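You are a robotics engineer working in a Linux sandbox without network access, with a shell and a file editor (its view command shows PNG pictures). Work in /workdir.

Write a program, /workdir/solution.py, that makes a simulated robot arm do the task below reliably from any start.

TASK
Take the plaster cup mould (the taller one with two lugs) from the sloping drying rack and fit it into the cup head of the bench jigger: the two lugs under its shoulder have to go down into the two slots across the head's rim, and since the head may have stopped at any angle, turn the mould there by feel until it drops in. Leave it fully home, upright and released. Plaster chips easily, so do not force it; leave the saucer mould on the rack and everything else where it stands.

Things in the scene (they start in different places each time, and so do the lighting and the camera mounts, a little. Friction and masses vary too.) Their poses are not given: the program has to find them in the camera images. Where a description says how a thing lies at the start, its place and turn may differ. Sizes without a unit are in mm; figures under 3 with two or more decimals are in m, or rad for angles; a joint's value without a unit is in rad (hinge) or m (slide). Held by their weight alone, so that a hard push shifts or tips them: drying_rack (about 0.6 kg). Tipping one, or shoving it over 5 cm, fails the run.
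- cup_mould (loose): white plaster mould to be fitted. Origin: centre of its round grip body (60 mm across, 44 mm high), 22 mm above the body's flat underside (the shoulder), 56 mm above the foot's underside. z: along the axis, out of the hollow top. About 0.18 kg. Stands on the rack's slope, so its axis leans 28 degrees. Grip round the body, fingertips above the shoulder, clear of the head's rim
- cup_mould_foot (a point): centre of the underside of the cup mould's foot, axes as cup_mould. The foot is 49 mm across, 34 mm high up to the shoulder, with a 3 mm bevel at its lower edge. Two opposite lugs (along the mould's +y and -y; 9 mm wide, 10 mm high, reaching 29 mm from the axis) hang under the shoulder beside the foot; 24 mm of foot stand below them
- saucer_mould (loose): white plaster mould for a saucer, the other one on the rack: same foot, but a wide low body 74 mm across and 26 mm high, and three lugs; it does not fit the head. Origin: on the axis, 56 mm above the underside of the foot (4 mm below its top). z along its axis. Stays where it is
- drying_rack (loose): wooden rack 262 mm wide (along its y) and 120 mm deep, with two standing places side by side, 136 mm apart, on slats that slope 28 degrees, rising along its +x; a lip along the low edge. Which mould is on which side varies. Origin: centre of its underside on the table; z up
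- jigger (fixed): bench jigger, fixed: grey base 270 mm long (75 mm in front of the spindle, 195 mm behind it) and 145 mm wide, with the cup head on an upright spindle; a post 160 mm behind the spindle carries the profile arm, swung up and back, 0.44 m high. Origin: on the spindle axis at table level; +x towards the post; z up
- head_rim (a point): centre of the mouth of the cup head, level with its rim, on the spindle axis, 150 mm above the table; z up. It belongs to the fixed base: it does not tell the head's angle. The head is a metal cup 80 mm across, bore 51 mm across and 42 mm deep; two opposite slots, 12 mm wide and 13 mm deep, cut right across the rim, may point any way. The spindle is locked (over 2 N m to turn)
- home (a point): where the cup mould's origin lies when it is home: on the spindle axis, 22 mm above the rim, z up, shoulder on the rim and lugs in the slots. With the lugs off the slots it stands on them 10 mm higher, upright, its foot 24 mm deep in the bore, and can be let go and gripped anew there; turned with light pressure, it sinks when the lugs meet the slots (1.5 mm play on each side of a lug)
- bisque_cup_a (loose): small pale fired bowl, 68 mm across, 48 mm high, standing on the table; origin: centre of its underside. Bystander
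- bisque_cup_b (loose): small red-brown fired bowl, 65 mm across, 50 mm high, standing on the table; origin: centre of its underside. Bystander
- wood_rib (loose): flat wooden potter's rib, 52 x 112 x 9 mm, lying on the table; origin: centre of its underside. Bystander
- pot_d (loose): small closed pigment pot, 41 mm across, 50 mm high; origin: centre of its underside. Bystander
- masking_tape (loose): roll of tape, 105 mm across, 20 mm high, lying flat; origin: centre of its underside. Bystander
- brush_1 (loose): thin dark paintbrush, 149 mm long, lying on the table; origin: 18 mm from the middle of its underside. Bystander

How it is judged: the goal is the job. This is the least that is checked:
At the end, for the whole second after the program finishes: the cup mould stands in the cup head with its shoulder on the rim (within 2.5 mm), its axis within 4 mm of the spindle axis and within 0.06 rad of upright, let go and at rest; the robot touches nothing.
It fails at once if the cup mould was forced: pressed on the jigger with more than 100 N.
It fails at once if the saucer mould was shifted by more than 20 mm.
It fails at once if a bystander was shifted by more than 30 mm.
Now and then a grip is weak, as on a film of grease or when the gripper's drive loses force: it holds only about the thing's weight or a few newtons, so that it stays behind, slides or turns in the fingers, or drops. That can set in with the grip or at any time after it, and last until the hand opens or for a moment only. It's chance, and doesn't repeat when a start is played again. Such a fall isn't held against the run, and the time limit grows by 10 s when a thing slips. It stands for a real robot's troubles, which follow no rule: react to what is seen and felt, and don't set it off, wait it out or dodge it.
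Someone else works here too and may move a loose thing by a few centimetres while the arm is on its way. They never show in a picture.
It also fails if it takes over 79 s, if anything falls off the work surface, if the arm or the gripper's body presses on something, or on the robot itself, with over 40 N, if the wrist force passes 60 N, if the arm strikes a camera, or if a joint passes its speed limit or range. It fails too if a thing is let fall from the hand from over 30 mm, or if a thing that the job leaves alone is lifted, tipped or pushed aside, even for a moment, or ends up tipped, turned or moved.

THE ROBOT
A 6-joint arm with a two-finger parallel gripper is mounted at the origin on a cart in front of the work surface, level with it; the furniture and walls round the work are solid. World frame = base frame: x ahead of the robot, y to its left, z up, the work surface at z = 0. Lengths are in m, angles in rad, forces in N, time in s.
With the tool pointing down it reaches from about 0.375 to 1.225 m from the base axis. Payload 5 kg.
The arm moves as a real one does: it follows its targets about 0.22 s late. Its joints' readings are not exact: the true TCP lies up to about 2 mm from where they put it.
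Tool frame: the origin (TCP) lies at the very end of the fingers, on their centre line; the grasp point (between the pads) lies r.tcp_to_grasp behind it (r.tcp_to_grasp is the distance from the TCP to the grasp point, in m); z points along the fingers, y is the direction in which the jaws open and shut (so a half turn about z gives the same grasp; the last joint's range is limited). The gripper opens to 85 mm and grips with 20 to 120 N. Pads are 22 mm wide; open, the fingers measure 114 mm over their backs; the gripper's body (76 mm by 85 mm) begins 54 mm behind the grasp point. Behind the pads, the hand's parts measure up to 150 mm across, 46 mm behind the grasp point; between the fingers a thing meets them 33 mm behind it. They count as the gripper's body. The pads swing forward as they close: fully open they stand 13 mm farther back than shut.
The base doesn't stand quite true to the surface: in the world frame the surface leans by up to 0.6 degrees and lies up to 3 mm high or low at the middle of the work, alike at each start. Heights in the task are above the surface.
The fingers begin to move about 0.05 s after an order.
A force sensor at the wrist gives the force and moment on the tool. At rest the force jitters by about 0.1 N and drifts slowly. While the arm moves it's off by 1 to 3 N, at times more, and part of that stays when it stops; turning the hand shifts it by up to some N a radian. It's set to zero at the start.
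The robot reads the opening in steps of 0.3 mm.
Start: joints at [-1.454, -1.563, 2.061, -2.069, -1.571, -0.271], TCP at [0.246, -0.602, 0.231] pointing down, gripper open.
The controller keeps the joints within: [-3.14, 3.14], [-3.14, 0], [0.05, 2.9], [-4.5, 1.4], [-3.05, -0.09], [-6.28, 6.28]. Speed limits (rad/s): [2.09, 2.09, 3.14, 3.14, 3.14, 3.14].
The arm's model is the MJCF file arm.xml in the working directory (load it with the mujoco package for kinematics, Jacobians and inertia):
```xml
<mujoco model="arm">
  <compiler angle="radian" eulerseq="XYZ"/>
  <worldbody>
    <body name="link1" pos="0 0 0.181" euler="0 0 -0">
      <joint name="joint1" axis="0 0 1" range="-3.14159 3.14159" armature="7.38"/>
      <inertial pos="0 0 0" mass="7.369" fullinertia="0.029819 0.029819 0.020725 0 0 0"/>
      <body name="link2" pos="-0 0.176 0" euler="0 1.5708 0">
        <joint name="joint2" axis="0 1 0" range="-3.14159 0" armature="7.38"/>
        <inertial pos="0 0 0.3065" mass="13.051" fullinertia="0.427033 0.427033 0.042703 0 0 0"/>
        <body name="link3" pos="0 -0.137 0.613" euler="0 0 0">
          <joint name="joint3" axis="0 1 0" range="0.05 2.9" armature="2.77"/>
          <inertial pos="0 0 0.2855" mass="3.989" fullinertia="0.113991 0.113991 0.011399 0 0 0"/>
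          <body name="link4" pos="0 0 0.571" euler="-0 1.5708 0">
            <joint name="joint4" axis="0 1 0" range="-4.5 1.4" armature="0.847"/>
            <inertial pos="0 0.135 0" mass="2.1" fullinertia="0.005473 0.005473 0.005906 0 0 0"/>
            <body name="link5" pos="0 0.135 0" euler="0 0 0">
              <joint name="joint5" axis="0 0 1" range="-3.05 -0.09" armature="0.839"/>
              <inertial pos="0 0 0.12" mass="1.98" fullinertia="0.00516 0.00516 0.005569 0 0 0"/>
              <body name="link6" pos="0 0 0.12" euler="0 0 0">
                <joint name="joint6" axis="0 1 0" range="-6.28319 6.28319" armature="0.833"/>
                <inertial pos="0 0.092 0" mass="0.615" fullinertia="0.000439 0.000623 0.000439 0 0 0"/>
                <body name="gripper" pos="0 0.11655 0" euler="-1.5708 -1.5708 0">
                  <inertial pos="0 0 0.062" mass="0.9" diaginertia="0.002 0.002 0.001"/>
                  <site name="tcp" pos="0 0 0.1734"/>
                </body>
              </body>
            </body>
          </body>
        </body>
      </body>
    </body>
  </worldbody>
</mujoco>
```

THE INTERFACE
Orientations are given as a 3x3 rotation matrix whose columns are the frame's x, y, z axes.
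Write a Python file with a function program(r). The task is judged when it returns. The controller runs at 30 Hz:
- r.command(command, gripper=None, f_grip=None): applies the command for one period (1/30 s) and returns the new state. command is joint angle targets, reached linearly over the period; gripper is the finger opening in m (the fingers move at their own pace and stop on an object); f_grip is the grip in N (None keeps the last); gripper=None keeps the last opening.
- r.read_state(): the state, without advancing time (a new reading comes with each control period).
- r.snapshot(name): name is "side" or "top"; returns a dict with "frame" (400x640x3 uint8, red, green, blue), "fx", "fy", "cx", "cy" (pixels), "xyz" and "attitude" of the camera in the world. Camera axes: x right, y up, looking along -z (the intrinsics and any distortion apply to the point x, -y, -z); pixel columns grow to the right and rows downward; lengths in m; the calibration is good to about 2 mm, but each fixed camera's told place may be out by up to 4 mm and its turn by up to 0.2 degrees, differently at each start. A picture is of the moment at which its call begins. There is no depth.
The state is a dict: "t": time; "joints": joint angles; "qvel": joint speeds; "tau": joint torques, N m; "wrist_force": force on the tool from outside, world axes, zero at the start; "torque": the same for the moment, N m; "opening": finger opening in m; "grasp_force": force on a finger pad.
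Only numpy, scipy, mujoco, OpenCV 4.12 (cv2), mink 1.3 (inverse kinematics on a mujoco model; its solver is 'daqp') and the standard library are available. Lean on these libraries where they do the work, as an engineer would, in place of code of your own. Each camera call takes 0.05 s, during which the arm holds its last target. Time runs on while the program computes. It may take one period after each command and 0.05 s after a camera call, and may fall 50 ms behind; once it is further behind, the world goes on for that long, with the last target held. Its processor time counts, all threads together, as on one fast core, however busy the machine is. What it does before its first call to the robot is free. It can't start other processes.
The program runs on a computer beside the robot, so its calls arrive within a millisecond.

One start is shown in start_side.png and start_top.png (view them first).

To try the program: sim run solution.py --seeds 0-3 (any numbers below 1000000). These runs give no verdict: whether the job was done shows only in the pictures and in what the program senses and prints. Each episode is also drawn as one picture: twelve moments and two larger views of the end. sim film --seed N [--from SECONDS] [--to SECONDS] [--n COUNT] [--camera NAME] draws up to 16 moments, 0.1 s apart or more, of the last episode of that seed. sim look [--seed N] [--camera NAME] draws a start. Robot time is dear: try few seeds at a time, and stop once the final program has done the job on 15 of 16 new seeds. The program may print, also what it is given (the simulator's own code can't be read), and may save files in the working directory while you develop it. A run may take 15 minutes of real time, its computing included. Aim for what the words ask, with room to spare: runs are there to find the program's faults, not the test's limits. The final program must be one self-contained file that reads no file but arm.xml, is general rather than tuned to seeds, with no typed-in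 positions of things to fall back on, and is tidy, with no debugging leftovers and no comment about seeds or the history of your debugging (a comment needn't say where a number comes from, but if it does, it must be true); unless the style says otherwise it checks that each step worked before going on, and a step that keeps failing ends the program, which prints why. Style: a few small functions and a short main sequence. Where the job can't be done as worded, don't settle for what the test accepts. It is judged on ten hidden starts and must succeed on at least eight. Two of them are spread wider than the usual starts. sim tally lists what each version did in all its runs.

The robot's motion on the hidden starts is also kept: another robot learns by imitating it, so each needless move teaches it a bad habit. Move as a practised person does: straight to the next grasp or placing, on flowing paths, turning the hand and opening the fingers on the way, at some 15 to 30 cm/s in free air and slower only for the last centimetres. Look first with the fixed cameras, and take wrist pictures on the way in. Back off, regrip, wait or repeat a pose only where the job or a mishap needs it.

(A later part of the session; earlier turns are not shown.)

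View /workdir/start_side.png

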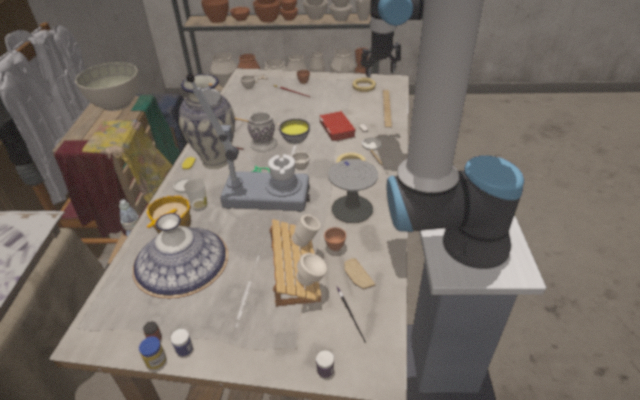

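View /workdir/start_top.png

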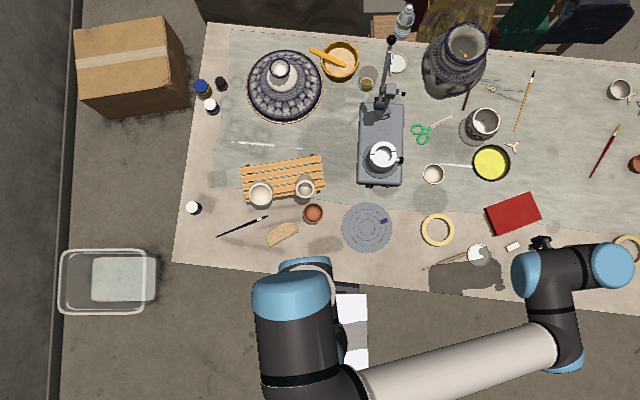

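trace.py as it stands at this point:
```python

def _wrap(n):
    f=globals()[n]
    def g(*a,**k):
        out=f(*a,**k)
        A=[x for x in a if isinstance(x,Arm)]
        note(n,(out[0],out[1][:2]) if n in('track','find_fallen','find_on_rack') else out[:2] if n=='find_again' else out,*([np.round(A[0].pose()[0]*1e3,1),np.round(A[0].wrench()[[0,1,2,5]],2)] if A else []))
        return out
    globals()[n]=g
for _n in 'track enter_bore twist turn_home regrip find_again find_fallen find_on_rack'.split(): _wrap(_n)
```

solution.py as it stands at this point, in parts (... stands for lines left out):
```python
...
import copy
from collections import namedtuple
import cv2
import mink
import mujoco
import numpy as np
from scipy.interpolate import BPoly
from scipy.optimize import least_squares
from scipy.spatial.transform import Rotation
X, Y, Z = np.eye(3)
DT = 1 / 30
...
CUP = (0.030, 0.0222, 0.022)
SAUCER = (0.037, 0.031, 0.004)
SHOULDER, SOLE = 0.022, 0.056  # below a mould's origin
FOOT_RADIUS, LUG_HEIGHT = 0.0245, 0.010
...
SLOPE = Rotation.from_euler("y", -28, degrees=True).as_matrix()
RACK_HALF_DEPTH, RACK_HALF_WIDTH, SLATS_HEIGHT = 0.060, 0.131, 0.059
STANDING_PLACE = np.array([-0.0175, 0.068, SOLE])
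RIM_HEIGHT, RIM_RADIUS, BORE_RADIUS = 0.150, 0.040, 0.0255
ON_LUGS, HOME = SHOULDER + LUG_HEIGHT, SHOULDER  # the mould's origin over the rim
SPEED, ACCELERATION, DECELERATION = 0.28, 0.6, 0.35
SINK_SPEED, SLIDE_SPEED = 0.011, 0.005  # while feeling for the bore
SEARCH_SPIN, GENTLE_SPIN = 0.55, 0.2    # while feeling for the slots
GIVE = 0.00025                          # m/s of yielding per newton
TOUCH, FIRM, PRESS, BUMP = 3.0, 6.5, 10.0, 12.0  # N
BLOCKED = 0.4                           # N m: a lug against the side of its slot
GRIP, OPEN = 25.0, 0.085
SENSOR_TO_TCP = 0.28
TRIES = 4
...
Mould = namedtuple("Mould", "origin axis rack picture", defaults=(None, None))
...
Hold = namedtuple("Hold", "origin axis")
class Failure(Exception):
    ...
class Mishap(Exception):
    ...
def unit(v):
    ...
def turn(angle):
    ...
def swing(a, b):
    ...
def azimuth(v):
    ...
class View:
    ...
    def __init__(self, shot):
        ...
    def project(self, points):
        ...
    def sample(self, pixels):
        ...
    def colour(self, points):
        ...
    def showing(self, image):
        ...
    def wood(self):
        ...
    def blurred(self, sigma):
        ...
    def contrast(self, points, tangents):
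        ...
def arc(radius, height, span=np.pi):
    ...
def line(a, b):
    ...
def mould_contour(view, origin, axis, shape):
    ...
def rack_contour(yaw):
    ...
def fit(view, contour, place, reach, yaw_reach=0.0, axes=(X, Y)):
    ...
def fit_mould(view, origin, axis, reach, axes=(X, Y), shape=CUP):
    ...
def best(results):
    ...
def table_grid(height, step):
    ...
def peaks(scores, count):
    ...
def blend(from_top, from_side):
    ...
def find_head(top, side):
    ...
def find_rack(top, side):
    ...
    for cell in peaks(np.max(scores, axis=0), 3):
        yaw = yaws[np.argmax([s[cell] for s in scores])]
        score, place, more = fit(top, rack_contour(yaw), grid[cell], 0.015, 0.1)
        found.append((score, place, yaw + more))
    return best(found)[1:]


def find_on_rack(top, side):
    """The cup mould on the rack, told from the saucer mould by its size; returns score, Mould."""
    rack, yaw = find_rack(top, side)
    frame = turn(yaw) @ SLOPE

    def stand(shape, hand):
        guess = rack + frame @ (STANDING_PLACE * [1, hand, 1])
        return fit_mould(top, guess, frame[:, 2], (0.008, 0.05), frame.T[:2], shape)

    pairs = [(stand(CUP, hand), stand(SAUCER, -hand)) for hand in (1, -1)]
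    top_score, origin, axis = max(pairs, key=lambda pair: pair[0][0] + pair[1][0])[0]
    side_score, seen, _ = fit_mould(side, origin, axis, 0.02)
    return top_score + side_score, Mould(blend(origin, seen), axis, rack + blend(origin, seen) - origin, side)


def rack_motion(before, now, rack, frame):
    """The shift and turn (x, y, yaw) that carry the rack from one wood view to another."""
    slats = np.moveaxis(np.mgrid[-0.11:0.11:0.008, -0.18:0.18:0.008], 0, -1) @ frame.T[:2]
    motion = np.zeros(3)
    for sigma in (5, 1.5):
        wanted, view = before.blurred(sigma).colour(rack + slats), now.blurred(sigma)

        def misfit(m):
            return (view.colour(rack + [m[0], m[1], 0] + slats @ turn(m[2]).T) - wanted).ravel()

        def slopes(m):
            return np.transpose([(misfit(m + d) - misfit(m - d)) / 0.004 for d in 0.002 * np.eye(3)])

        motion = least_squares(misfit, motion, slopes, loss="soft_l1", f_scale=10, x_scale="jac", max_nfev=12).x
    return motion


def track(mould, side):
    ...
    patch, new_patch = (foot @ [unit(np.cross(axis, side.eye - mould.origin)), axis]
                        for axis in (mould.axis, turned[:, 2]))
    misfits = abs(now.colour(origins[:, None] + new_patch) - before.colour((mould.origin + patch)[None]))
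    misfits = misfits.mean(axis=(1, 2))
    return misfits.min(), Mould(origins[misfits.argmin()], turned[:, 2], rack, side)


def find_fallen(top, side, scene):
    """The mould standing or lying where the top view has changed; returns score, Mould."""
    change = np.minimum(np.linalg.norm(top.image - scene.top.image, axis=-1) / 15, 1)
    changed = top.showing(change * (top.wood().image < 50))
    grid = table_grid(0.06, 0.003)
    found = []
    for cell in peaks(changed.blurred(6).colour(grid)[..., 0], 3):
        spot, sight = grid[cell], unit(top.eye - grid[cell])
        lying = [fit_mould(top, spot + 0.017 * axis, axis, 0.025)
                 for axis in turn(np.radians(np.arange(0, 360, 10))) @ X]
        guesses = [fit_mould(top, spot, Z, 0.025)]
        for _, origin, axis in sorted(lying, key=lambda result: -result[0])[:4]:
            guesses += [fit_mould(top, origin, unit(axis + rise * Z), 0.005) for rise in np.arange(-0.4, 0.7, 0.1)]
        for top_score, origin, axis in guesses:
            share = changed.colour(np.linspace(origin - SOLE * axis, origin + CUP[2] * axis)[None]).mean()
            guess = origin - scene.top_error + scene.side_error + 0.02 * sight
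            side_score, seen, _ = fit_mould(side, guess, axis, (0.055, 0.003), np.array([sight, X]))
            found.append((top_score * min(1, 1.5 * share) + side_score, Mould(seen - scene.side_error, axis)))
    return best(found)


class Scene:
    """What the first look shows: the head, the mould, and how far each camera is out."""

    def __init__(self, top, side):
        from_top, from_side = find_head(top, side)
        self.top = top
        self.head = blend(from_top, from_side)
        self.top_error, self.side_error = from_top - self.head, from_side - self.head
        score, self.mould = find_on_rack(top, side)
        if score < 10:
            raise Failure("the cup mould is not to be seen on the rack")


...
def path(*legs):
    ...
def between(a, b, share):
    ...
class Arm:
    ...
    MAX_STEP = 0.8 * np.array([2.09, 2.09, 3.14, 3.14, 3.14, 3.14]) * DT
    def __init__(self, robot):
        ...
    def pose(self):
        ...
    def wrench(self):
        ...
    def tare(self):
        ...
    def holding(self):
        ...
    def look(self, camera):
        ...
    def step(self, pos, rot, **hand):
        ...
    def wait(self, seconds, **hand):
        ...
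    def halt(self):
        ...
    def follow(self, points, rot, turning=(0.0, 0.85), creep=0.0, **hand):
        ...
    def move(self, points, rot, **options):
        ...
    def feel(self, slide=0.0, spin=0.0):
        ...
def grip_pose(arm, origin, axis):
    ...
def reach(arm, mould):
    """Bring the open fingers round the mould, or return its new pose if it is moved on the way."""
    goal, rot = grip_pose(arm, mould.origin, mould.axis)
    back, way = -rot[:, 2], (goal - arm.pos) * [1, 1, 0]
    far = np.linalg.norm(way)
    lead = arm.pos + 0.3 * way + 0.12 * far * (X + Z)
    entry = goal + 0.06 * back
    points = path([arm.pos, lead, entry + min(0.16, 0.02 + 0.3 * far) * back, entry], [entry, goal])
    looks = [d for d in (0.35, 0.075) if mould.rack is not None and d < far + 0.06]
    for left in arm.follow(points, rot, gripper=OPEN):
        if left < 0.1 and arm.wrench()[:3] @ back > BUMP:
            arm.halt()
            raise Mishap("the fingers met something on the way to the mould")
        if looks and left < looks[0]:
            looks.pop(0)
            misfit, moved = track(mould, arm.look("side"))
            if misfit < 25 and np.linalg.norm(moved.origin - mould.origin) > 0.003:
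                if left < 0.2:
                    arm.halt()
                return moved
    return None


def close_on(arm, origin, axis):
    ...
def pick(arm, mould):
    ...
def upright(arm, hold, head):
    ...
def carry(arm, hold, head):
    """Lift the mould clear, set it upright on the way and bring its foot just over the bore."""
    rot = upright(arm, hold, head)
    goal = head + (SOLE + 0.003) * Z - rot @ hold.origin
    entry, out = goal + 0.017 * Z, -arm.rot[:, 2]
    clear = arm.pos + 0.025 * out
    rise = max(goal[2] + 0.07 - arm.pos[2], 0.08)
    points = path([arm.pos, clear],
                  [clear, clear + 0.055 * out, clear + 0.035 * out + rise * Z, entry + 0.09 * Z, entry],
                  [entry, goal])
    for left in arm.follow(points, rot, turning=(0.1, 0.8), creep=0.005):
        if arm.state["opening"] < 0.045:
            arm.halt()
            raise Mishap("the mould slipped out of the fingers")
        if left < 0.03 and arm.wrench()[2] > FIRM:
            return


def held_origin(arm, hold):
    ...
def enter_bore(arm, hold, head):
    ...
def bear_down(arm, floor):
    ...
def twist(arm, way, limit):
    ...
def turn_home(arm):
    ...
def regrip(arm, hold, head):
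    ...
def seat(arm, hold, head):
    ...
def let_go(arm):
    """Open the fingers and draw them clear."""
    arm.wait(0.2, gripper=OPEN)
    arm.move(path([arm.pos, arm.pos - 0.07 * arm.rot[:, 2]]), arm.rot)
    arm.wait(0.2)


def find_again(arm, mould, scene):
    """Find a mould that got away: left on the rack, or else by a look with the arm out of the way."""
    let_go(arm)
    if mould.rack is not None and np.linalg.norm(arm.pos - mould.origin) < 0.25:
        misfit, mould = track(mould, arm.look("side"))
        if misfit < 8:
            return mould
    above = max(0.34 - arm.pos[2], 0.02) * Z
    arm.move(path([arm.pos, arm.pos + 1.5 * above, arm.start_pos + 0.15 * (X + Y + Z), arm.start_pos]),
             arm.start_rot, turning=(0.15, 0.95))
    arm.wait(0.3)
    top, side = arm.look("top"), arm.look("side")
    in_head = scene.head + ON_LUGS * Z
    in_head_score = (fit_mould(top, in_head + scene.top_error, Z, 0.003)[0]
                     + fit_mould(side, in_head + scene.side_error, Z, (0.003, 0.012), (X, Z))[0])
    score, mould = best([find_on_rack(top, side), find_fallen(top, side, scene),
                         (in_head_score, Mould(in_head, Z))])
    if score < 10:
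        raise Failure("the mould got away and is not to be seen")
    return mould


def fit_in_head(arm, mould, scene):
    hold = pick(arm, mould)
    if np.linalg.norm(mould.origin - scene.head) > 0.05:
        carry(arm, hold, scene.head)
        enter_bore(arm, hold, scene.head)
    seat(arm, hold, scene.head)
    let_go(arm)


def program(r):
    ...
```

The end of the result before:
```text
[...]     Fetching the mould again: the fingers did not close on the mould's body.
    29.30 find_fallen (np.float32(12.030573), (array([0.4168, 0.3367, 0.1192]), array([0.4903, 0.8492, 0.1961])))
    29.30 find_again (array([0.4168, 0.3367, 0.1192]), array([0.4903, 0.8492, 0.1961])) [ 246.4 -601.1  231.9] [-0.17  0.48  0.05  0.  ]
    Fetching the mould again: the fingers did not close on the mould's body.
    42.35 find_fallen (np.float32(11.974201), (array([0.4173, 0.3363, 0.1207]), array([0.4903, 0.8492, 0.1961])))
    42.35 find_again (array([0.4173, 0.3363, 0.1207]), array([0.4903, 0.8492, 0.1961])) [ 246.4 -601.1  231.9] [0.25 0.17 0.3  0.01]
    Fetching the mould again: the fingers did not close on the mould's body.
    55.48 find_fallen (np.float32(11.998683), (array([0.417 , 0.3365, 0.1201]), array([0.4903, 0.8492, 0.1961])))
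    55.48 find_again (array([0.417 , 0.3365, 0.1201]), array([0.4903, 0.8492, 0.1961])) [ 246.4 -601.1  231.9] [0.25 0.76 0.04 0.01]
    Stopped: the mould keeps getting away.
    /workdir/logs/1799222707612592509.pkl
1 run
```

```bash
cd /workdir; python plot.py logs/1799222644576391680.pkl 19 37; cat > sh2.py <<'E'
import pickle,cv2,numpy as np,glob
R=[]
for k in ('5656984736','4576391680','7612592509'):
    log,sh=pickle.load(open(glob.glob(f'logs/*{k}*')[0],'rb')); i=[j for j,s in enumerate(sh) if s[1]=='top'][1]
    a,b=sh[i][2]['frame'][70:260,180:430,::-1],sh[i+1][2]['frame'][140:330,170:420,::-1]
    d=cv2.absdiff(sh[i][2]['frame'],sh[0][2]['frame'])[70:260,180:430,::-1]; e=cv2.absdiff(sh[i+1][2]['frame'],sh[1][2]['frame'])[140:330,170:420,::-1]
    R.append(cv2.resize(np.hstack([a,b,cv2.multiply(d,(3,3,3,0)),cv2.multiply(e,(3,3,3,0))]),None,fx=2,fy=2,interpolation=cv2.INTER_CUBIC))
cv2.imwrite('pics/z.png',np.vstack(R))
E
python sh2.py
```

View /workdir/pics/z.png

View /workdir/pics/plot.png

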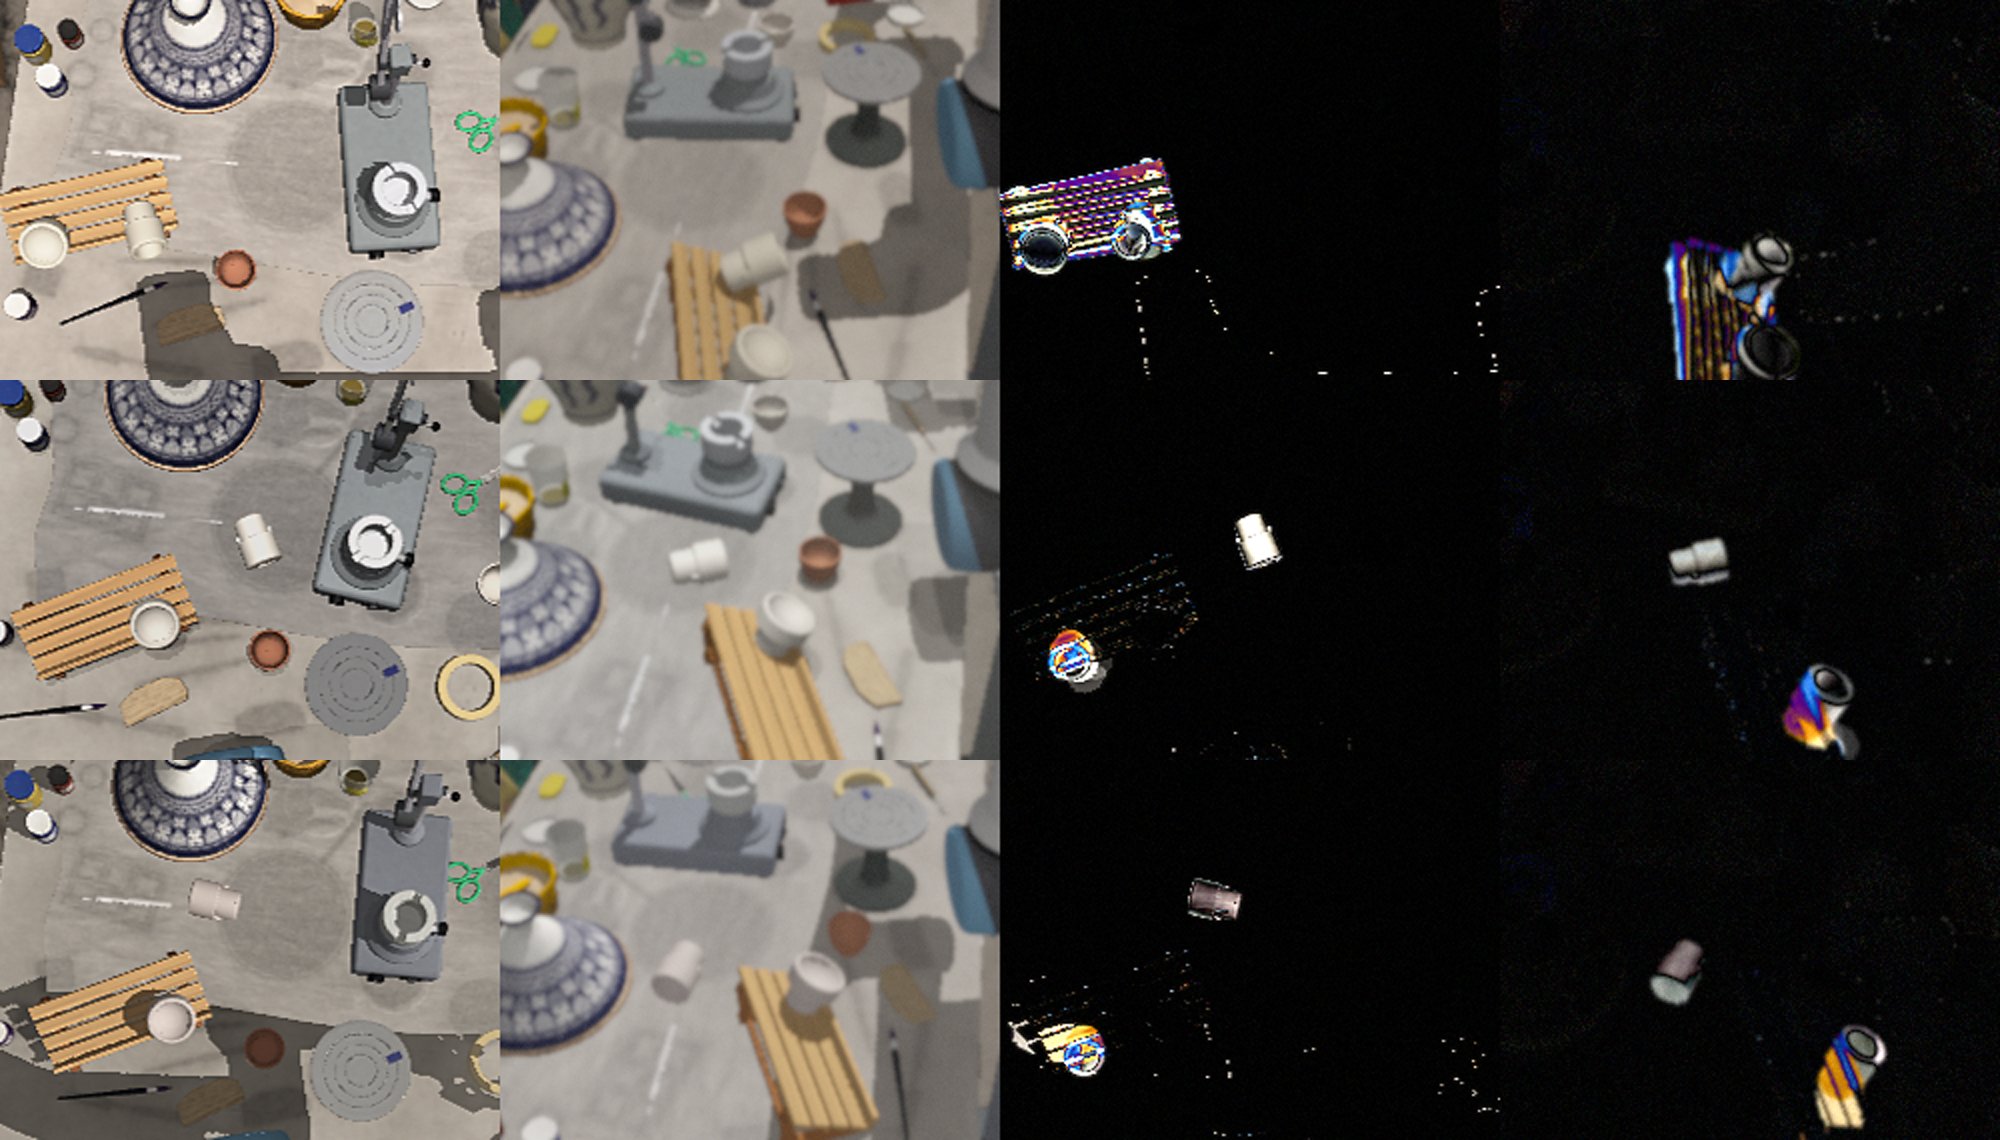

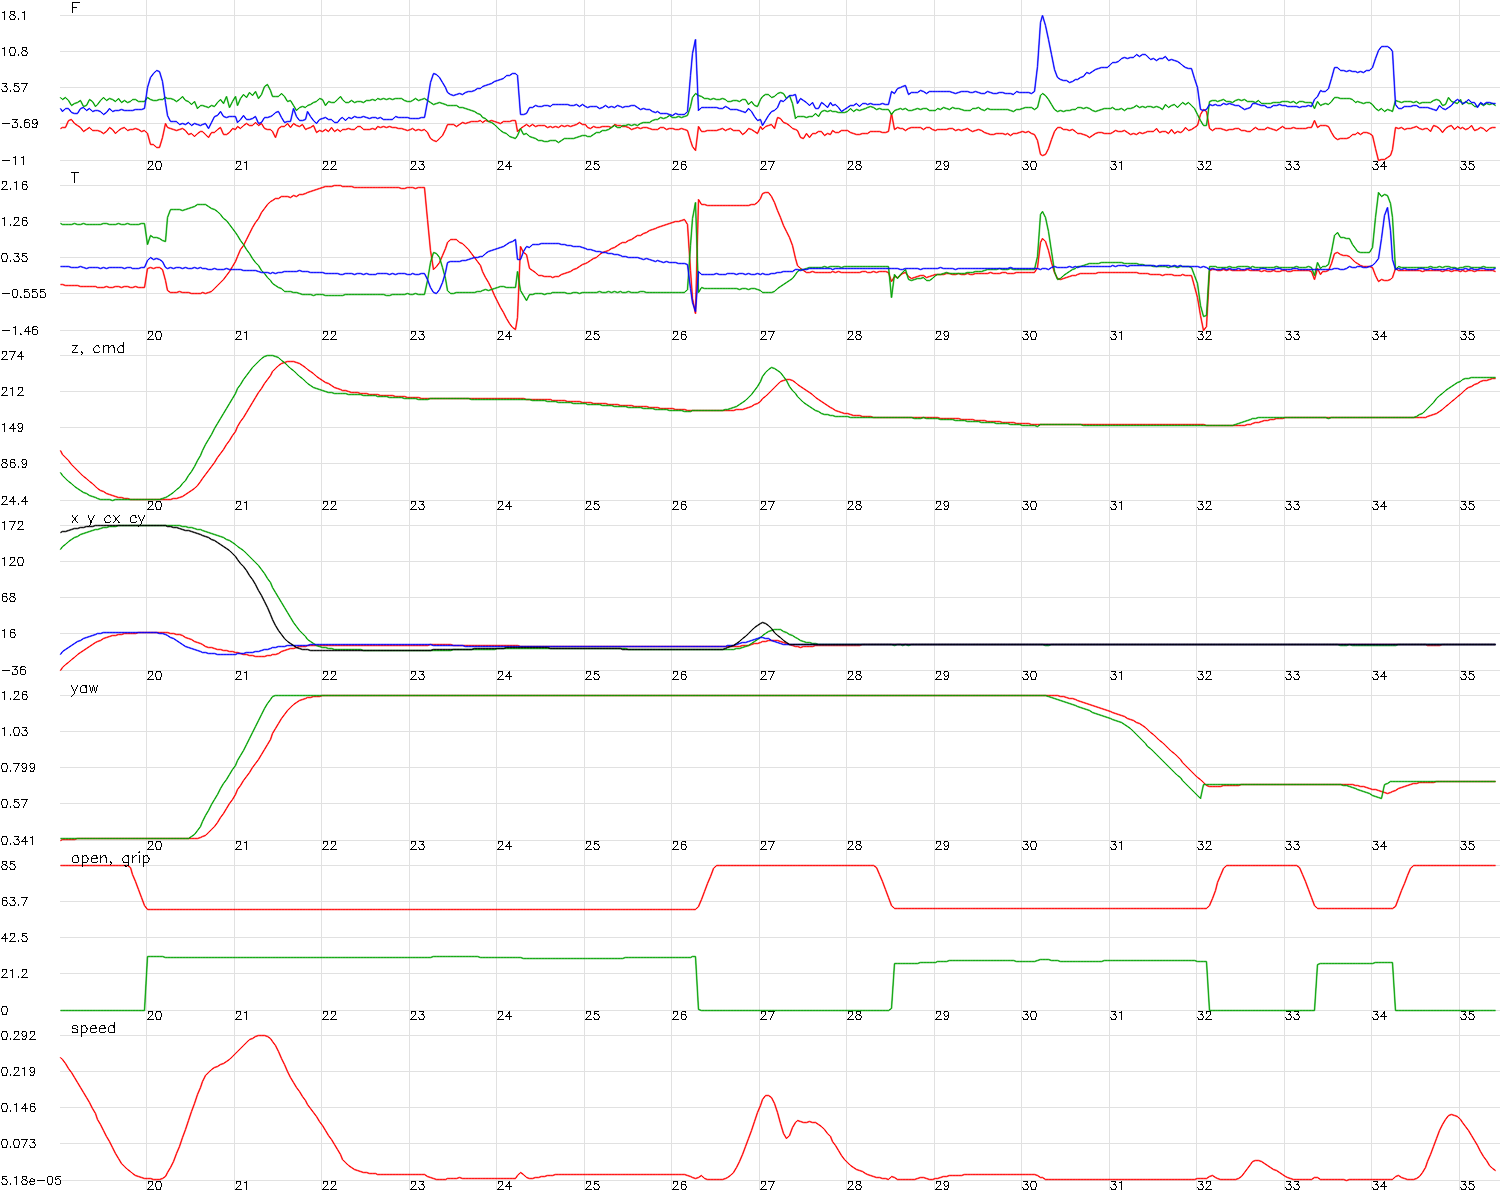

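```bash
cd /workdir; python - <<'E'
s=open('solution.py').read()
def sub(a,b,new):
    global s
    i=s.index(a); j=s.index(b,i); s=s[:i]+new+s[j:]
sub('def find_fallen(','class Scene','''def poses_near(top, spot):
    """Likely ways for the mould to stand or lie at a spot of the top view."""
    lying = [fit_mould(top, spot + 0.017 * axis, axis, 0.02) for axis in turn(np.radians(np.arange(0, 360, 10))) @ X]
    poses = [fit_mould(top, spot, Z, 0.025)]
    for _, origin, axis in sorted(lying, key=lambda result: -result[0])[:4]:
        poses += [fit_mould(top, origin, unit(axis + rise * Z), 0.005) for rise in np.arange(-0.4, 0.7, 0.1)]
    return poses


def find_fallen(top, side, scene):
    """The mould in the head, or standing or lying wherever the top view shows something new."""
    change = np.linalg.norm(top.image - scene.top.image, axis=-1)
    new = top.showing((change > 8) & (top.wood().image < 50))
    grid = table_grid(0.06, 0.003)
    poses = [fit_mould(top, scene.head + ON_LUGS * Z + scene.top_error, Z, 0.004)]
    for cell in peaks(new.blurred(6).colour(grid)[..., 0], 3):
        poses += poses_near(top, grid[cell])
    found = []
    for top_score, origin, axis in poses:
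        share = new.colour(origin + 0.7 * mould_contour(top, origin, axis, CUP)[:1]).mean()
        if share > 0.6:
            sight = unit(top.eye - origin)
            guess = origin - scene.top_error + scene.side_error + 0.015 * sight
            side_score, seen, _ = fit_mould(side, guess, axis, (0.05, 0.003), np.array([sight, X]))
            found.append(((top_score + side_score) * share, Mould(seen - scene.side_error, axis)))
    if not found or best(found)[0] < 8:
        raise Failure("the mould got away and is not to be seen")
    return best(found)[1]


''')
sub('def find_again(','def fit_in_head','''def still_on_rack(arm, mould):
    if mould.rack is None:
        return None
    misfit, mould = track(mould, arm.look("side"))
    return mould if misfit < 8 else None


def find_again(arm, mould, scene):
    """Find a mould that got away: left on the rack, or else by a look with the arm out of the way."""
    let_go(arm)
    left_behind = still_on_rack(arm, mould)
    if left_behind:
        return left_behind
    rise = max(0.5 - 1.5 * arm.pos[2], 0.03) * Z
    arm.move(path([arm.pos, arm.pos + rise, arm.start_pos + 0.15 * (X + Y + Z), arm.start_pos]),
             arm.start_rot, turning=(0.15, 0.95))
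    arm.wait(0.3)
    return still_on_rack(arm, mould) or find_fallen(arm.look("top"), arm.look("side"), scene)


''')
open('solution.py','w').write(s)
t=open('trace.py').read().replace("('track','find_fallen','find_on_rack')","('track','find_on_rack')").replace("n=='find_again'","n in('find_again','find_fallen')")
open('trace.py','w').write(t)
E
cat > t3.py <<'E'
import solution as S,pickle,glob,time,numpy as np
np.set_printoptions(suppress=True,precision=3)
b=S.best
def bb(r):
    r=list(r)
    if isinstance(r[0][1],S.Mould): print('  ',[(round(float(x[0]),1),x[1].origin,x[1].axis) for x in sorted(r,key=lambda x:-x[0])[:3]])
    return b(r)
S.best=bb
for k in ('5656984736','4576391680','7612592509'):
    log,sh=pickle.load(open(glob.glob(f'logs/*{k}*')[0],'rb')); i=[j for j,s in enumerate(sh) if s[1]=='top'][1]
    sc=S.Scene(S.View(sh[0][2]),S.View(sh[1][2])); t=time.process_time()
    print(S.find_fallen(S.View(sh[i][2]),S.View(sh[i+1][2]),sc)[:2],time.process_time()-t)
E
python t3.py
```

```text
   [(10.7, array([0.504, 0.349, 0.029]), array([ 0.34 , -0.935, -0.1  ])), (10.6, array([0.534, 0.203, 0.024]), array([0., 0., 1.])), (10.2, array([0.532, 0.2  , 0.024]), array([ 0.498, -0.862,  0.1  ]))]
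   [(10.7, array([0.504, 0.349, 0.029]), array([ 0.34 , -0.935, -0.1  ])), (10.6, array([0.534, 0.203, 0.024]), array([0., 0., 1.])), (10.2, array([0.532, 0.2  , 0.024]), array([ 0.498, -0.862,  0.1  ]))]
(array([0.504, 0.349, 0.029]), array([ 0.34 , -0.935, -0.1  ])) 1.2678606930000003
   [(13.7, array([ 0.577, -0.012,  0.031]), array([-0.935, -0.34 , -0.1  ])), (13.6, array([ 0.576, -0.014,  0.031]), array([-0.94 , -0.342, -0.   ])), (13.2, array([ 0.576, -0.016,  0.032]), array([-0.935, -0.34 ,  0.1  ]))]
   [(13.7, array([ 0.577, -0.012,  0.031]), array([-0.935, -0.34 , -0.1  ])), (13.6, array([ 0.576, -0.014,  0.031]), array([-0.94 , -0.342, -0.   ])), (13.2, array([ 0.576, -0.016,  0.032]), array([-0.935, -0.34 ,  0.1  ]))]
(array([ 0.577, -0.012,  0.031]), array([-0.935, -0.34 , -0.1  ])) 1.2354865779999997
   [(10.7, array([0.645, 0.074, 0.027]), array([0.173, 0.98 , 0.1  ])), (10.1, array([0.645, 0.073, 0.026]), array([ 0.174,  0.985, -0.   ])), (9.9, array([0.645, 0.074, 0.024]), array([0.17 , 0.966, 0.196]))]
   [(10.7, array([0.645, 0.074, 0.027]), array([0.173, 0.98 , 0.1  ])), (10.1, array([0.645, 0.073, 0.026]), array([ 0.174,  0.985, -0.   ])), (9.9, array([0.645, 0.074, 0.024]), array([0.17 , 0.966, 0.196]))]
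(array([0.645, 0.074, 0.027]), array([0.173, 0.98 , 0.1  ])) 1.1140973830000007
```

```bash
cd /workdir; python - <<'E'
s=open('solution.py').read()
def sub(a,b,new):
    global s
    i=s.index(a); j=s.index(b,i); s=s[:i]+new+s[j:]
def rep(a,b):
    global s
    assert a in s,a; s=s.replace(a,b)
sub('def poses_near(','class Scene','''def find_fallen(top, side, scene):
    """The mould in the head, or standing or lying wherever the top view shows something new."""
    change = np.linalg.norm(top.image - scene.top.image, axis=-1)
    new = top.showing((change > 8) & (top.wood().image < 50))

    def rated(origin, axis, reach):
        score, origin, _ = fit_mould(top, origin, axis, reach)
        share = new.colour(origin + 0.8 * mould_contour(top, origin, axis, CUP)[:1]).mean()
        return score * share ** 2, origin, axis, share ** 2

    grid = table_grid(0.06, 0.003)
    news = new.blurred(6).colour(grid)[..., 0] * (np.linalg.norm((grid - scene.saucer)[..., :2], axis=-1) > 0.08)
    poses = [rated(scene.head + ON_LUGS * Z + scene.top_error, Z, 0.004)]
    for spot in (grid[cell] for cell in peaks(news, 3)):
        lying = [rated(spot + 0.017 * axis, axis, 0.02) for axis in turn(np.radians(np.arange(0, 360, 10))) @ X]
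        poses.append(rated(spot, Z, 0.025))
        for _, origin, axis, _ in sorted(lying, key=lambda pose: -pose[0])[:4]:
            poses += [rated(origin, unit(axis + rise * Z), 0.005) for rise in np.arange(-0.4, 0.7, 0.1)]
    found = []
    for top_score, origin, axis, weight in poses:
        sight = unit(top.eye - origin)
        guess = origin - scene.top_error + scene.side_error + 0.015 * sight
        side_score, seen, _ = fit_mould(side, guess, axis, (0.05, 0.003), np.array([sight, X]))
        found.append((top_score + weight * side_score, Mould(seen - scene.side_error, axis)))
    score, mould = best(found)
    if score < 7:
        raise Failure("the mould got away and is not to be seen")
    return mould


''')
sub('def find_on_rack','def rack_motion','''def find_on_rack(top, side):
    """The cup mould, and the origin of the saucer mould; the two are told apart by their size."""
    rack, yaw = find_rack(top, side)
    frame = turn(yaw) @ SLOPE

    def stand(shape, hand):
        guess = rack + frame @ (STANDING_PLACE * [1, hand, 1])
        return fit_mould(top, guess, frame[:, 2], (0.008, 0.05), frame.T[:2], shape)

    pairs = [(stand(CUP, hand), stand(SAUCER, -hand)) for hand in (1, -1)]
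    (top_score, from_top, axis), saucer = max(pairs, key=lambda pair: pair[0][0] + pair[1][0])
    side_score, from_side, _ = fit_mould(side, from_top, axis, 0.02)
    if top_score + side_score < 10:
        raise Failure("the cup mould is not to be seen on the rack")
    origin = blend(from_top, from_side)
    return Mould(origin, axis, rack + origin - from_top, side), saucer[1]


''')
sub("        score, self.mould = find_on_rack","\n\n# ------","        self.mould, self.saucer = find_on_rack(top, side)\n")
rep("the head, the mould, and how far","the head, the moulds, and how far")
open('solution.py','w').write(s)
t=open('trace.py').read().replace(" find_on_rack'","'")
open('trace.py','w').write(t)
E
python t3.py
```

```text
   [(11.2, array([0.495, 0.186, 0.084]), array([-0.921, -0.335,  0.196])), (11.1, array([0.509, 0.199, 0.024]), array([-0.966, -0.17 , -0.196])), (10.8, array([0.492, 0.188, 0.086]), array([-0.943, -0.166,  0.287]))]
(array([0.495, 0.186, 0.084]), array([-0.921, -0.335,  0.196])) 1.2786146660000002
   [(13.5, array([ 0.577, -0.012,  0.031]), array([-0.935, -0.34 , -0.1  ])), (13.0, array([ 0.576, -0.014,  0.031]), array([-0.94 , -0.342, -0.   ])), (12.9, array([ 0.576, -0.016,  0.032]), array([-0.935, -0.34 ,  0.1  ]))]
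(array([ 0.577, -0.012,  0.031]), array([-0.935, -0.34 , -0.1  ])) 1.309246511
   [(9.5, array([0.645, 0.074, 0.027]), array([0.173, 0.98 , 0.1  ])), (9.1, array([0.645, 0.073, 0.026]), array([ 0.174,  0.985, -0.   ])), (9.0, array([0.644, 0.073, 0.026]), array([ 0.342,  0.94 , -0.   ]))]
(array([0.645, 0.074, 0.027]), array([0.173, 0.98 , 0.1  ])) 1.3273844989999999
```

```bash
cd /workdir; python - <<'E'
s=open('solution.py').read()
a="for left in arm.follow(points, rot, gripper=OPEN):"
assert a in s
s=s.replace(a,"for left in arm.follow(points, rot, creep=0.0 if on_rack else 0.012, gripper=OPEN):")
a="    looks = [d for d in (0.35, 0.075) if mould.rack is not None and d < far + 0.06]\n"
assert a in s
s=s.replace(a,"    on_rack = mould.rack is not None\n    looks = [d for d in (0.35, 0.075) if on_rack and d < far + 0.06]\n")
open('solution.py','w').write(s)
E
cat > kin.py <<'E'
import solution as S, numpy as np, mujoco, itertools
np.set_printoptions(suppress=True,precision=3,linewidth=200)
m=mujoco.MjModel.from_xml_path('arm.xml'); d=mujoco.MjData(m)
class R:
    tcp_to_grasp=.0187
    def __init__(s): s.q=np.array([-1.454,-1.563,2.061,-2.069,-1.571,-0.271]); s.t=0; s.Q=[s.q]
    def read_state(s): return dict(t=s.t,joints=s.q,wrist_force=np.zeros(3),torque=np.zeros(3),opening=.06)
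    def command(s,q,**k): s.q=q.copy(); s.t+=S.DT; s.Q.append(s.q); return s.read_state()
    def snapshot(s,n): return None
S.Arm.look=lambda s,n:None; S.track=lambda m,v:(0,m)
def seg(a,b,c,e):
    u=np.linspace(0,1,12)[:,None]; return np.linalg.norm((a+u*(b-a))[:,None]-(c+u*(e-c)),axis=-1).min()
def run(x,y,yaw,side,head):
    fr=S.turn(np.radians(yaw))@S.SLOPE; rack=np.array([x,y,.059]); o=rack+fr@(S.STANDING_PLACE*[1,side,1]); sau=rack+fr@(S.STANDING_PLACE*[1,-side,1])
    r=R(); a=S.Arm(r); h=S.pick(a,S.Mould(o,fr[:,2],rack)); n=len(r.Q); S.carry(a,h,head); Q=np.array(r.Q)
    sp=(abs(np.diff(Q,axis=0))*30/[2.09,2.09,3.14,3.14,3.14,3.14]).max(); rw=up=zl=cs=ch=zt=9
    for i,q in enumerate(Q):
        d.qpos[:]=q; mujoco.mj_kinematics(m,d); P=d.xpos; T=d.site_xpos[0]; Rm=d.site_xmat[0].reshape(3,3)
        rw=min(rw,np.hypot(*P[6,:2])); elbow=P[2]+d.xmat[2].reshape(3,3)[:,2]*.613
        for A,B in((P[4],P[5]),(P[5],P[6]),(P[6],T)): up=min(up,seg(A,B,P[2],elbow),seg(A,B,P[0],P[1]),seg(A,B,P[1],P[2]))
        zl=min(zl,P[4,2],P[5,2])
        if i<n and np.linalg.norm((T-head)[:2])<.2 or i<n and np.hypot(T[0]-.36,T[1]+.12)<.15: zt=min(zt,T[2])
        if i>n:
            sole=T+Rm@(h.origin-.056*h.axis); dd=np.linalg.norm((sole-head)[:2])
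            if .008<dd<.07: ch=min(ch,sole[2]-.15)
            if np.linalg.norm((sole-sau)[:2])<.075: cs=min(cs,sole[2]-.122)
    return np.array([np.hypot(*o[:2]),sp,rw,up,zl,Q[:,2].max(),zt,ch,cs,r.t])
print('radius speed wrist_r selfdist link_z q3max z_over_things head_clear saucer_clear T')
for x,y,yaw,side in itertools.product((.42,.47,.65),(.04,.18,.33),(-25,20,60),(1,-1)):
    print(x,y,yaw,side,run(x,y,yaw,side,np.array([.55,-.16 if y<.1 else -.04,.15])))
E
python kin.py
```

```text
radius speed wrist_r selfdist link_z q3max z_over_things head_clear saucer_clear T
0.42 0.04 -25 1 [0.428 0.657 0.242 0.202 0.29  2.782 0.238 0.046 9.    7.033]
0.42 0.04 -25 -1 [0.353 0.8   0.187 0.137 0.303 2.9   0.095 0.045 9.    6.367]
0.42 0.04 20 1 [0.369 0.8   0.187 0.137 0.316 2.9   0.213 0.044 0.076 6.767]
0.42 0.04 20 -1 [0.406 0.416 0.262 0.173 0.323 2.835 0.086 0.051 9.    6.033]
0.42 0.04 60 1 [0.342 0.322 0.279 0.183 0.366 2.783 0.126 0.047 0.082 6.433]
0.42 0.04 60 -1 [0.459 0.261 0.414 0.292 0.358 2.606 0.086 0.053 9.    5.9  ]
0.42 0.18 -25 1 [0.486 0.638 0.256 0.282 0.302 2.625 0.266 0.044 9.    7.567]
0.42 0.18 -25 -1 [0.379 0.8   0.2   0.166 0.292 2.847 0.246 0.046 9.    6.933]
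0.42 0.18 20 1 [0.425 0.8   0.193 0.162 0.288 2.854 0.257 0.045 0.075 7.333]
0.42 0.18 20 -1 [0.417 0.577 0.229 0.156 0.3   2.866 0.217 0.051 9.    6.533]
0.42 0.18 60 1 [0.384 0.457 0.252 0.174 0.336 2.833 0.236 0.044 0.081 6.967]
0.42 0.18 60 -1 [0.471 0.312 0.372 0.261 0.338 2.667 0.086 0.053 9.    6.433]
0.42 0.33 -25 1 [0.58  0.595 0.273 0.315 0.315 2.559 0.285 0.04  9.    8.533]
0.42 0.33 -25 -1 [0.455 0.796 0.222 0.258 0.308 2.651 0.272 0.043 9.    7.8  ]
0.42 0.33 20 1 [0.521 0.754 0.215 0.217 0.287 2.68  0.279 0.041 0.059 8.267]
0.42 0.33 20 -1 [0.476 0.645 0.233 0.211 0.287 2.766 0.259 0.043 9.    7.4  ]
0.42 0.33 60 1 [0.472 0.538 0.258 0.213 0.305 2.762 0.268 0.042 0.081 7.867]
0.42 0.33 60 -1 [0.527 0.36  0.356 0.276 0.315 2.638 0.23  0.045 9.    7.3  ]
0.47 0.04 -25 1 [0.476 0.54  0.28  0.242 0.29  2.704 0.241 0.046 9.    7.   ]
0.47 0.04 -25 -1 [0.403 0.602 0.231 0.153 0.286 2.871 0.086 0.049 9.    6.3  ]
0.47 0.04 20 1 [0.417 0.549 0.234 0.158 0.302 2.863 0.207 0.045 0.077 6.7  ]
0.47 0.04 20 -1 [0.456 0.395 0.307 0.21  0.315 2.768 0.086 0.051 9.    5.933]
0.47 0.04 60 1 [0.392 0.279 0.326 0.227 0.358 2.735 0.125 0.047 0.089 6.333]
0.47 0.04 60 -1 [0.509 0.282 0.459 0.327 0.353 2.534 0.086 0.058 9.    5.9  ]
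0.47 0.18 -25 1 [0.529 0.542 0.289 0.299 0.3   2.591 0.256 0.045 9.    7.567]
0.47 0.18 -25 -1 [0.426 0.681 0.238 0.205 0.291 2.777 0.242 0.046 9.    6.833]
0.47 0.18 20 1 [0.468 0.635 0.234 0.202 0.288 2.783 0.255 0.043 0.076 7.267]
0.47 0.18 20 -1 [0.465 0.481 0.275 0.2   0.298 2.786 0.086 0.052 9.    6.467]
0.47 0.18 60 1 [0.429 0.39  0.299 0.209 0.331 2.77  0.235 0.048 0.092 6.867]
0.47 0.18 60 -1 [0.52  0.294 0.418 0.301 0.335 2.587 0.086 0.054 9.    6.4  ]
0.47 0.33 -25 1 [0.616 0.522 0.301 0.328 0.312 2.532 0.28  0.039 9.    8.5  ]
0.47 0.33 -25 -1 [0.495 0.648 0.254 0.287 0.305 2.615 0.271 0.042 9.    7.733]
0.47 0.33 20 1 [0.557 0.594 0.25  0.268 0.286 2.648 0.278 0.041 0.059 8.233]
0.47 0.33 20 -1 [0.519 0.515 0.273 0.247 0.287 2.695 0.248 0.043 9.    7.367]
0.47 0.33 60 1 [0.51  0.442 0.3   0.248 0.306 2.692 0.268 0.041 9.    7.8  ]
0.47 0.33 60 -1 [0.571 0.344 0.398 0.317 0.315 2.555 0.221 0.044 9.    7.333]
0.65 0.04 -25 1 [0.652 0.383 0.409 0.358 0.29  2.465 0.235 0.043 0.077 7.2  ]
0.65 0.04 -25 -1 [0.583 0.562 0.38  0.315 0.287 2.558 0.086 0.053 9.    6.333]
0.65 0.04 20 1 [0.594 0.445 0.392 0.313 0.295 2.564 0.204 0.049 0.1   6.767]
0.65 0.04 20 -1 [0.635 0.471 0.462 0.355 0.303 2.471 0.086 0.056 9.    6.133]
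0.65 0.04 60 1 [0.571 0.261 0.493 0.357 0.34  2.466 0.098 0.054 9.    6.367]
0.65 0.04 60 -1 [0.689 0.269 0.573 0.45  0.341 2.234 0.086 0.055 9.    6.333]
0.65 0.18 -25 1 [0.691 0.362 0.402 0.369 0.297 2.44  0.238 0.046 0.076 7.7  ]
0.65 0.18 -25 -1 [0.599 0.502 0.369 0.331 0.291 2.525 0.086 0.05  9.    6.833]
0.65 0.18 20 1 [0.631 0.458 0.376 0.327 0.288 2.533 0.211 0.048 0.096 7.3  ]
0.65 0.18 20 -1 [0.642 0.523 0.427 0.347 0.294 2.488 0.086 0.052 9.    6.6  ]
0.65 0.18 60 1 [0.597 0.315 0.46  0.352 0.323 2.477 0.142 0.052 9.    6.9  ]
0.65 0.18 60 -1 [0.697 0.273 0.551 0.438 0.327 2.269 0.108 0.05  9.    6.8  ]
0.65 0.33 -25 1 [0.76  0.368 0.4   0.382 0.305 2.409 0.271 0.04  0.064 8.667]
0.65 0.33 -25 -1 [0.65  0.404 0.368 0.349 0.299 2.484 0.247 0.044 9.    7.767]
0.65 0.33 20 1 [0.699 0.353 0.373 0.346 0.286 2.49  0.259 0.042 0.074 8.267]
0.65 0.33 20 -1 [0.682 0.422 0.409 0.355 0.288 2.471 0.223 0.046 9.    7.533]
0.65 0.33 60 1 [0.658 0.323 0.44  0.379 0.308 2.418 0.239 0.043 9.    7.833]
0.65 0.33 60 -1 [0.735 0.287 0.528 0.44  0.314 2.265 0.221 0.045 9.    7.633]
```

```bash
cd /workdir; python - <<'E'
s=open('solution.py').read()
def sub(a,b,new):
    global s
    i=s.index(a); j=s.index(b,i); s=s[:i]+new+s[j:]
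sub('    far = np.linalg.norm(way)','    on_rack =','''    far, entry = np.linalg.norm(way), goal + 0.055 * back
    lead = arm.pos + 0.35 * way + 0.13 * far * (X + 0.5 * Z)  # bows the path up and away from the base
    bend = entry + min(0.05, 0.02 + 0.1 * far) * back
    points = path([arm.pos, lead, bend + min(0.17, 0.3 * far) * (Z + 0.2 * X), bend, entry], [entry, goal])
''')
sub('    points = path([arm.pos, clear],','    for left in','''    points = path([arm.pos, clear],
                  [clear, clear + 0.03 * out, clear + 0.01 * out + rise * Z, entry + 0.085 * Z, entry],
                  [entry, goal])
''')
s=s.replace("rise = max(goal[2] + 0.07 - arm.pos[2], 0.08)","rise = max(goal[2] + 0.09 - arm.pos[2], 0.08)")
s=s.replace("turning=(0.1, 0.8), creep=0.005","turning=(0.07, 0.75), creep=0.005")
open('solution.py','w').write(s)
k=open('kin.py').read()
i=k.index("        if i<n and np.linalg"); j=k.index("        if i>n:")
k=k[:i]+'''        for c,rad in((head,.04),(W,.078)):
            for back,rr in((0.013,.0),(.07,.03),(.12,.04)):
                for sg in(1,-1):
                    p=T-Rm[:,2]*back+sg*Rm[:,1]*(.055 if back<.1 else 0)
                    if i<n or c is W: zt=min(zt,np.hypot(max(0,np.linalg.norm((p-c)[:2])-rad),max(0,p[2]-c[2]))-rr)
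'''+k[j:]
k=k.replace("def seg(",'''import pickle
dd=pickle.load(open('data/seed9.pkl','rb')); top,side=S.View(dd['top0']),S.View(dd['side0']); o=[]
for z in np.arange(.08,.22,.005):
    sc,p,_=S.fit(top,S.arc(.074,0),np.array([.36,-.12,z]),.04); o.append((sc+S.fit(side,S.arc(.074,0),p,.005)[0],p))
W=S.best(o)[1]; print('wheel',W)
def seg(''').replace("(.42,.47,.65),(.04,.18,.33)","(.42,.5,.65),(.05,.3)")
open('kin.py','w').write(k)
E
python kin.py
```

```text
wheel [ 0.36  -0.152  0.145]
radius speed wrist_r selfdist link_z q3max z_over_things head_clear saucer_clear T
0.42 0.05 -25 1 [0.431 0.546 0.277 0.207 0.291 2.773 0.116 0.042 9.    7.067]
0.42 0.05 -25 -1 [0.353 0.646 0.214 0.137 0.302 2.9   0.022 0.044 9.    6.433]
0.42 0.05 20 1 [0.371 0.575 0.208 0.137 0.314 2.9   0.082 0.044 0.067 6.833]
0.42 0.05 20 -1 [ 0.405  0.406  0.267  0.17   0.322  2.84  -0.027  0.051  9.     6.067]
0.42 0.05 60 1 [0.344 0.31  0.276 0.189 0.365 2.789 0.037 0.045 0.068 6.5  ]
0.42 0.05 60 -1 [0.458 0.274 0.411 0.288 0.357 2.613 0.02  0.05  9.    6.   ]
0.42 0.3 -25 1 [0.559 0.527 0.3   0.327 0.313 2.534 0.117 0.038 9.    8.3  ]
0.42 0.3 -25 -1 [0.436 0.664 0.25  0.248 0.304 2.694 0.117 0.042 9.    7.6  ]
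0.42 0.3 20 1 [0.5   0.615 0.245 0.243 0.286 2.703 0.141 0.041 0.056 8.067]
0.42 0.3 20 -1 [0.461 0.515 0.264 0.195 0.289 2.795 0.138 0.044 9.    7.2  ]
0.42 0.3 60 1 [0.452 0.452 0.28  0.198 0.309 2.789 0.136 0.041 0.067 7.7  ]
0.42 0.3 60 -1 [0.512 0.351 0.379 0.268 0.319 2.652 0.136 0.043 9.    7.167]
0.5 0.05 -25 1 [0.508 0.435 0.338 0.27  0.291 2.648 0.116 0.044 9.    7.033]
0.5 0.05 -25 -1 [0.433 0.549 0.287 0.183 0.286 2.816 0.014 0.05  9.    6.3  ]
0.5 0.05 20 1 [0.449 0.457 0.285 0.184 0.299 2.814 0.091 0.045 0.069 6.767]
0.5 0.05 20 -1 [0.485 0.397 0.343 0.231 0.311 2.726 0.022 0.05  9.    6.   ]
0.5 0.05 60 1 [0.423 0.256 0.353 0.243 0.352 2.702 0.056 0.047 0.087 6.433]
0.5 0.05 60 -1 [0.538 0.299 0.485 0.345 0.349 2.493 0.017 0.054 9.    6.033]
0.5 0.3 -25 1 [0.62  0.44  0.347 0.349 0.309 2.485 0.117 0.039 9.    8.3  ]
0.5 0.3 -25 -1 [0.503 0.513 0.304 0.294 0.301 2.601 0.117 0.044 9.    7.5  ]
0.5 0.3 20 1 [0.56  0.464 0.302 0.289 0.286 2.612 0.141 0.041 0.057 8.   ]
0.5 0.3 20 -1 [0.532 0.497 0.329 0.257 0.289 2.675 0.138 0.044 9.    7.167]
0.5 0.3 60 1 [0.515 0.383 0.348 0.258 0.31  2.672 0.136 0.043 9.    7.6  ]
0.5 0.3 60 -1 [0.585 0.344 0.447 0.334 0.318 2.518 0.128 0.046 9.    7.2  ]
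0.65 0.05 -25 1 [0.654 0.399 0.442 0.386 0.291 2.401 0.116 0.045 0.068 7.267]
0.65 0.05 -25 -1 [0.583 0.583 0.414 0.317 0.287 2.556 0.058 0.049 9.    6.4  ]
0.65 0.05 20 1 [0.596 0.462 0.42  0.313 0.294 2.562 0.116 0.044 0.085 6.867]
0.65 0.05 20 -1 [0.635 0.492 0.484 0.353 0.302 2.474 0.029 0.055 9.    6.233]
0.65 0.05 60 1 [0.572 0.263 0.499 0.356 0.339 2.469 0.083 0.049 9.    6.467]
0.65 0.05 60 -1 [0.688 0.268 0.573 0.449 0.34  2.238 0.077 0.049 9.    6.467]
0.65 0.3 -25 1 [0.745 0.34  0.429 0.395 0.303 2.379 0.117 0.039 0.056 8.433]
0.65 0.3 -25 -1 [0.637 0.368 0.399 0.37  0.297 2.438 0.117 0.044 9.    7.567]
0.65 0.3 20 1 [0.684 0.376 0.404 0.37  0.286 2.436 0.138 0.042 0.062 8.067]
0.65 0.3 20 -1 [0.672 0.467 0.443 0.37  0.289 2.437 0.125 0.044 9.    7.333]
0.65 0.3 60 1 [0.643 0.339 0.464 0.373 0.31  2.431 0.136 0.041 9.    7.667]
0.65 0.3 60 -1 [0.725 0.299 0.548 0.44  0.316 2.265 0.136 0.044 9.    7.5  ]
```

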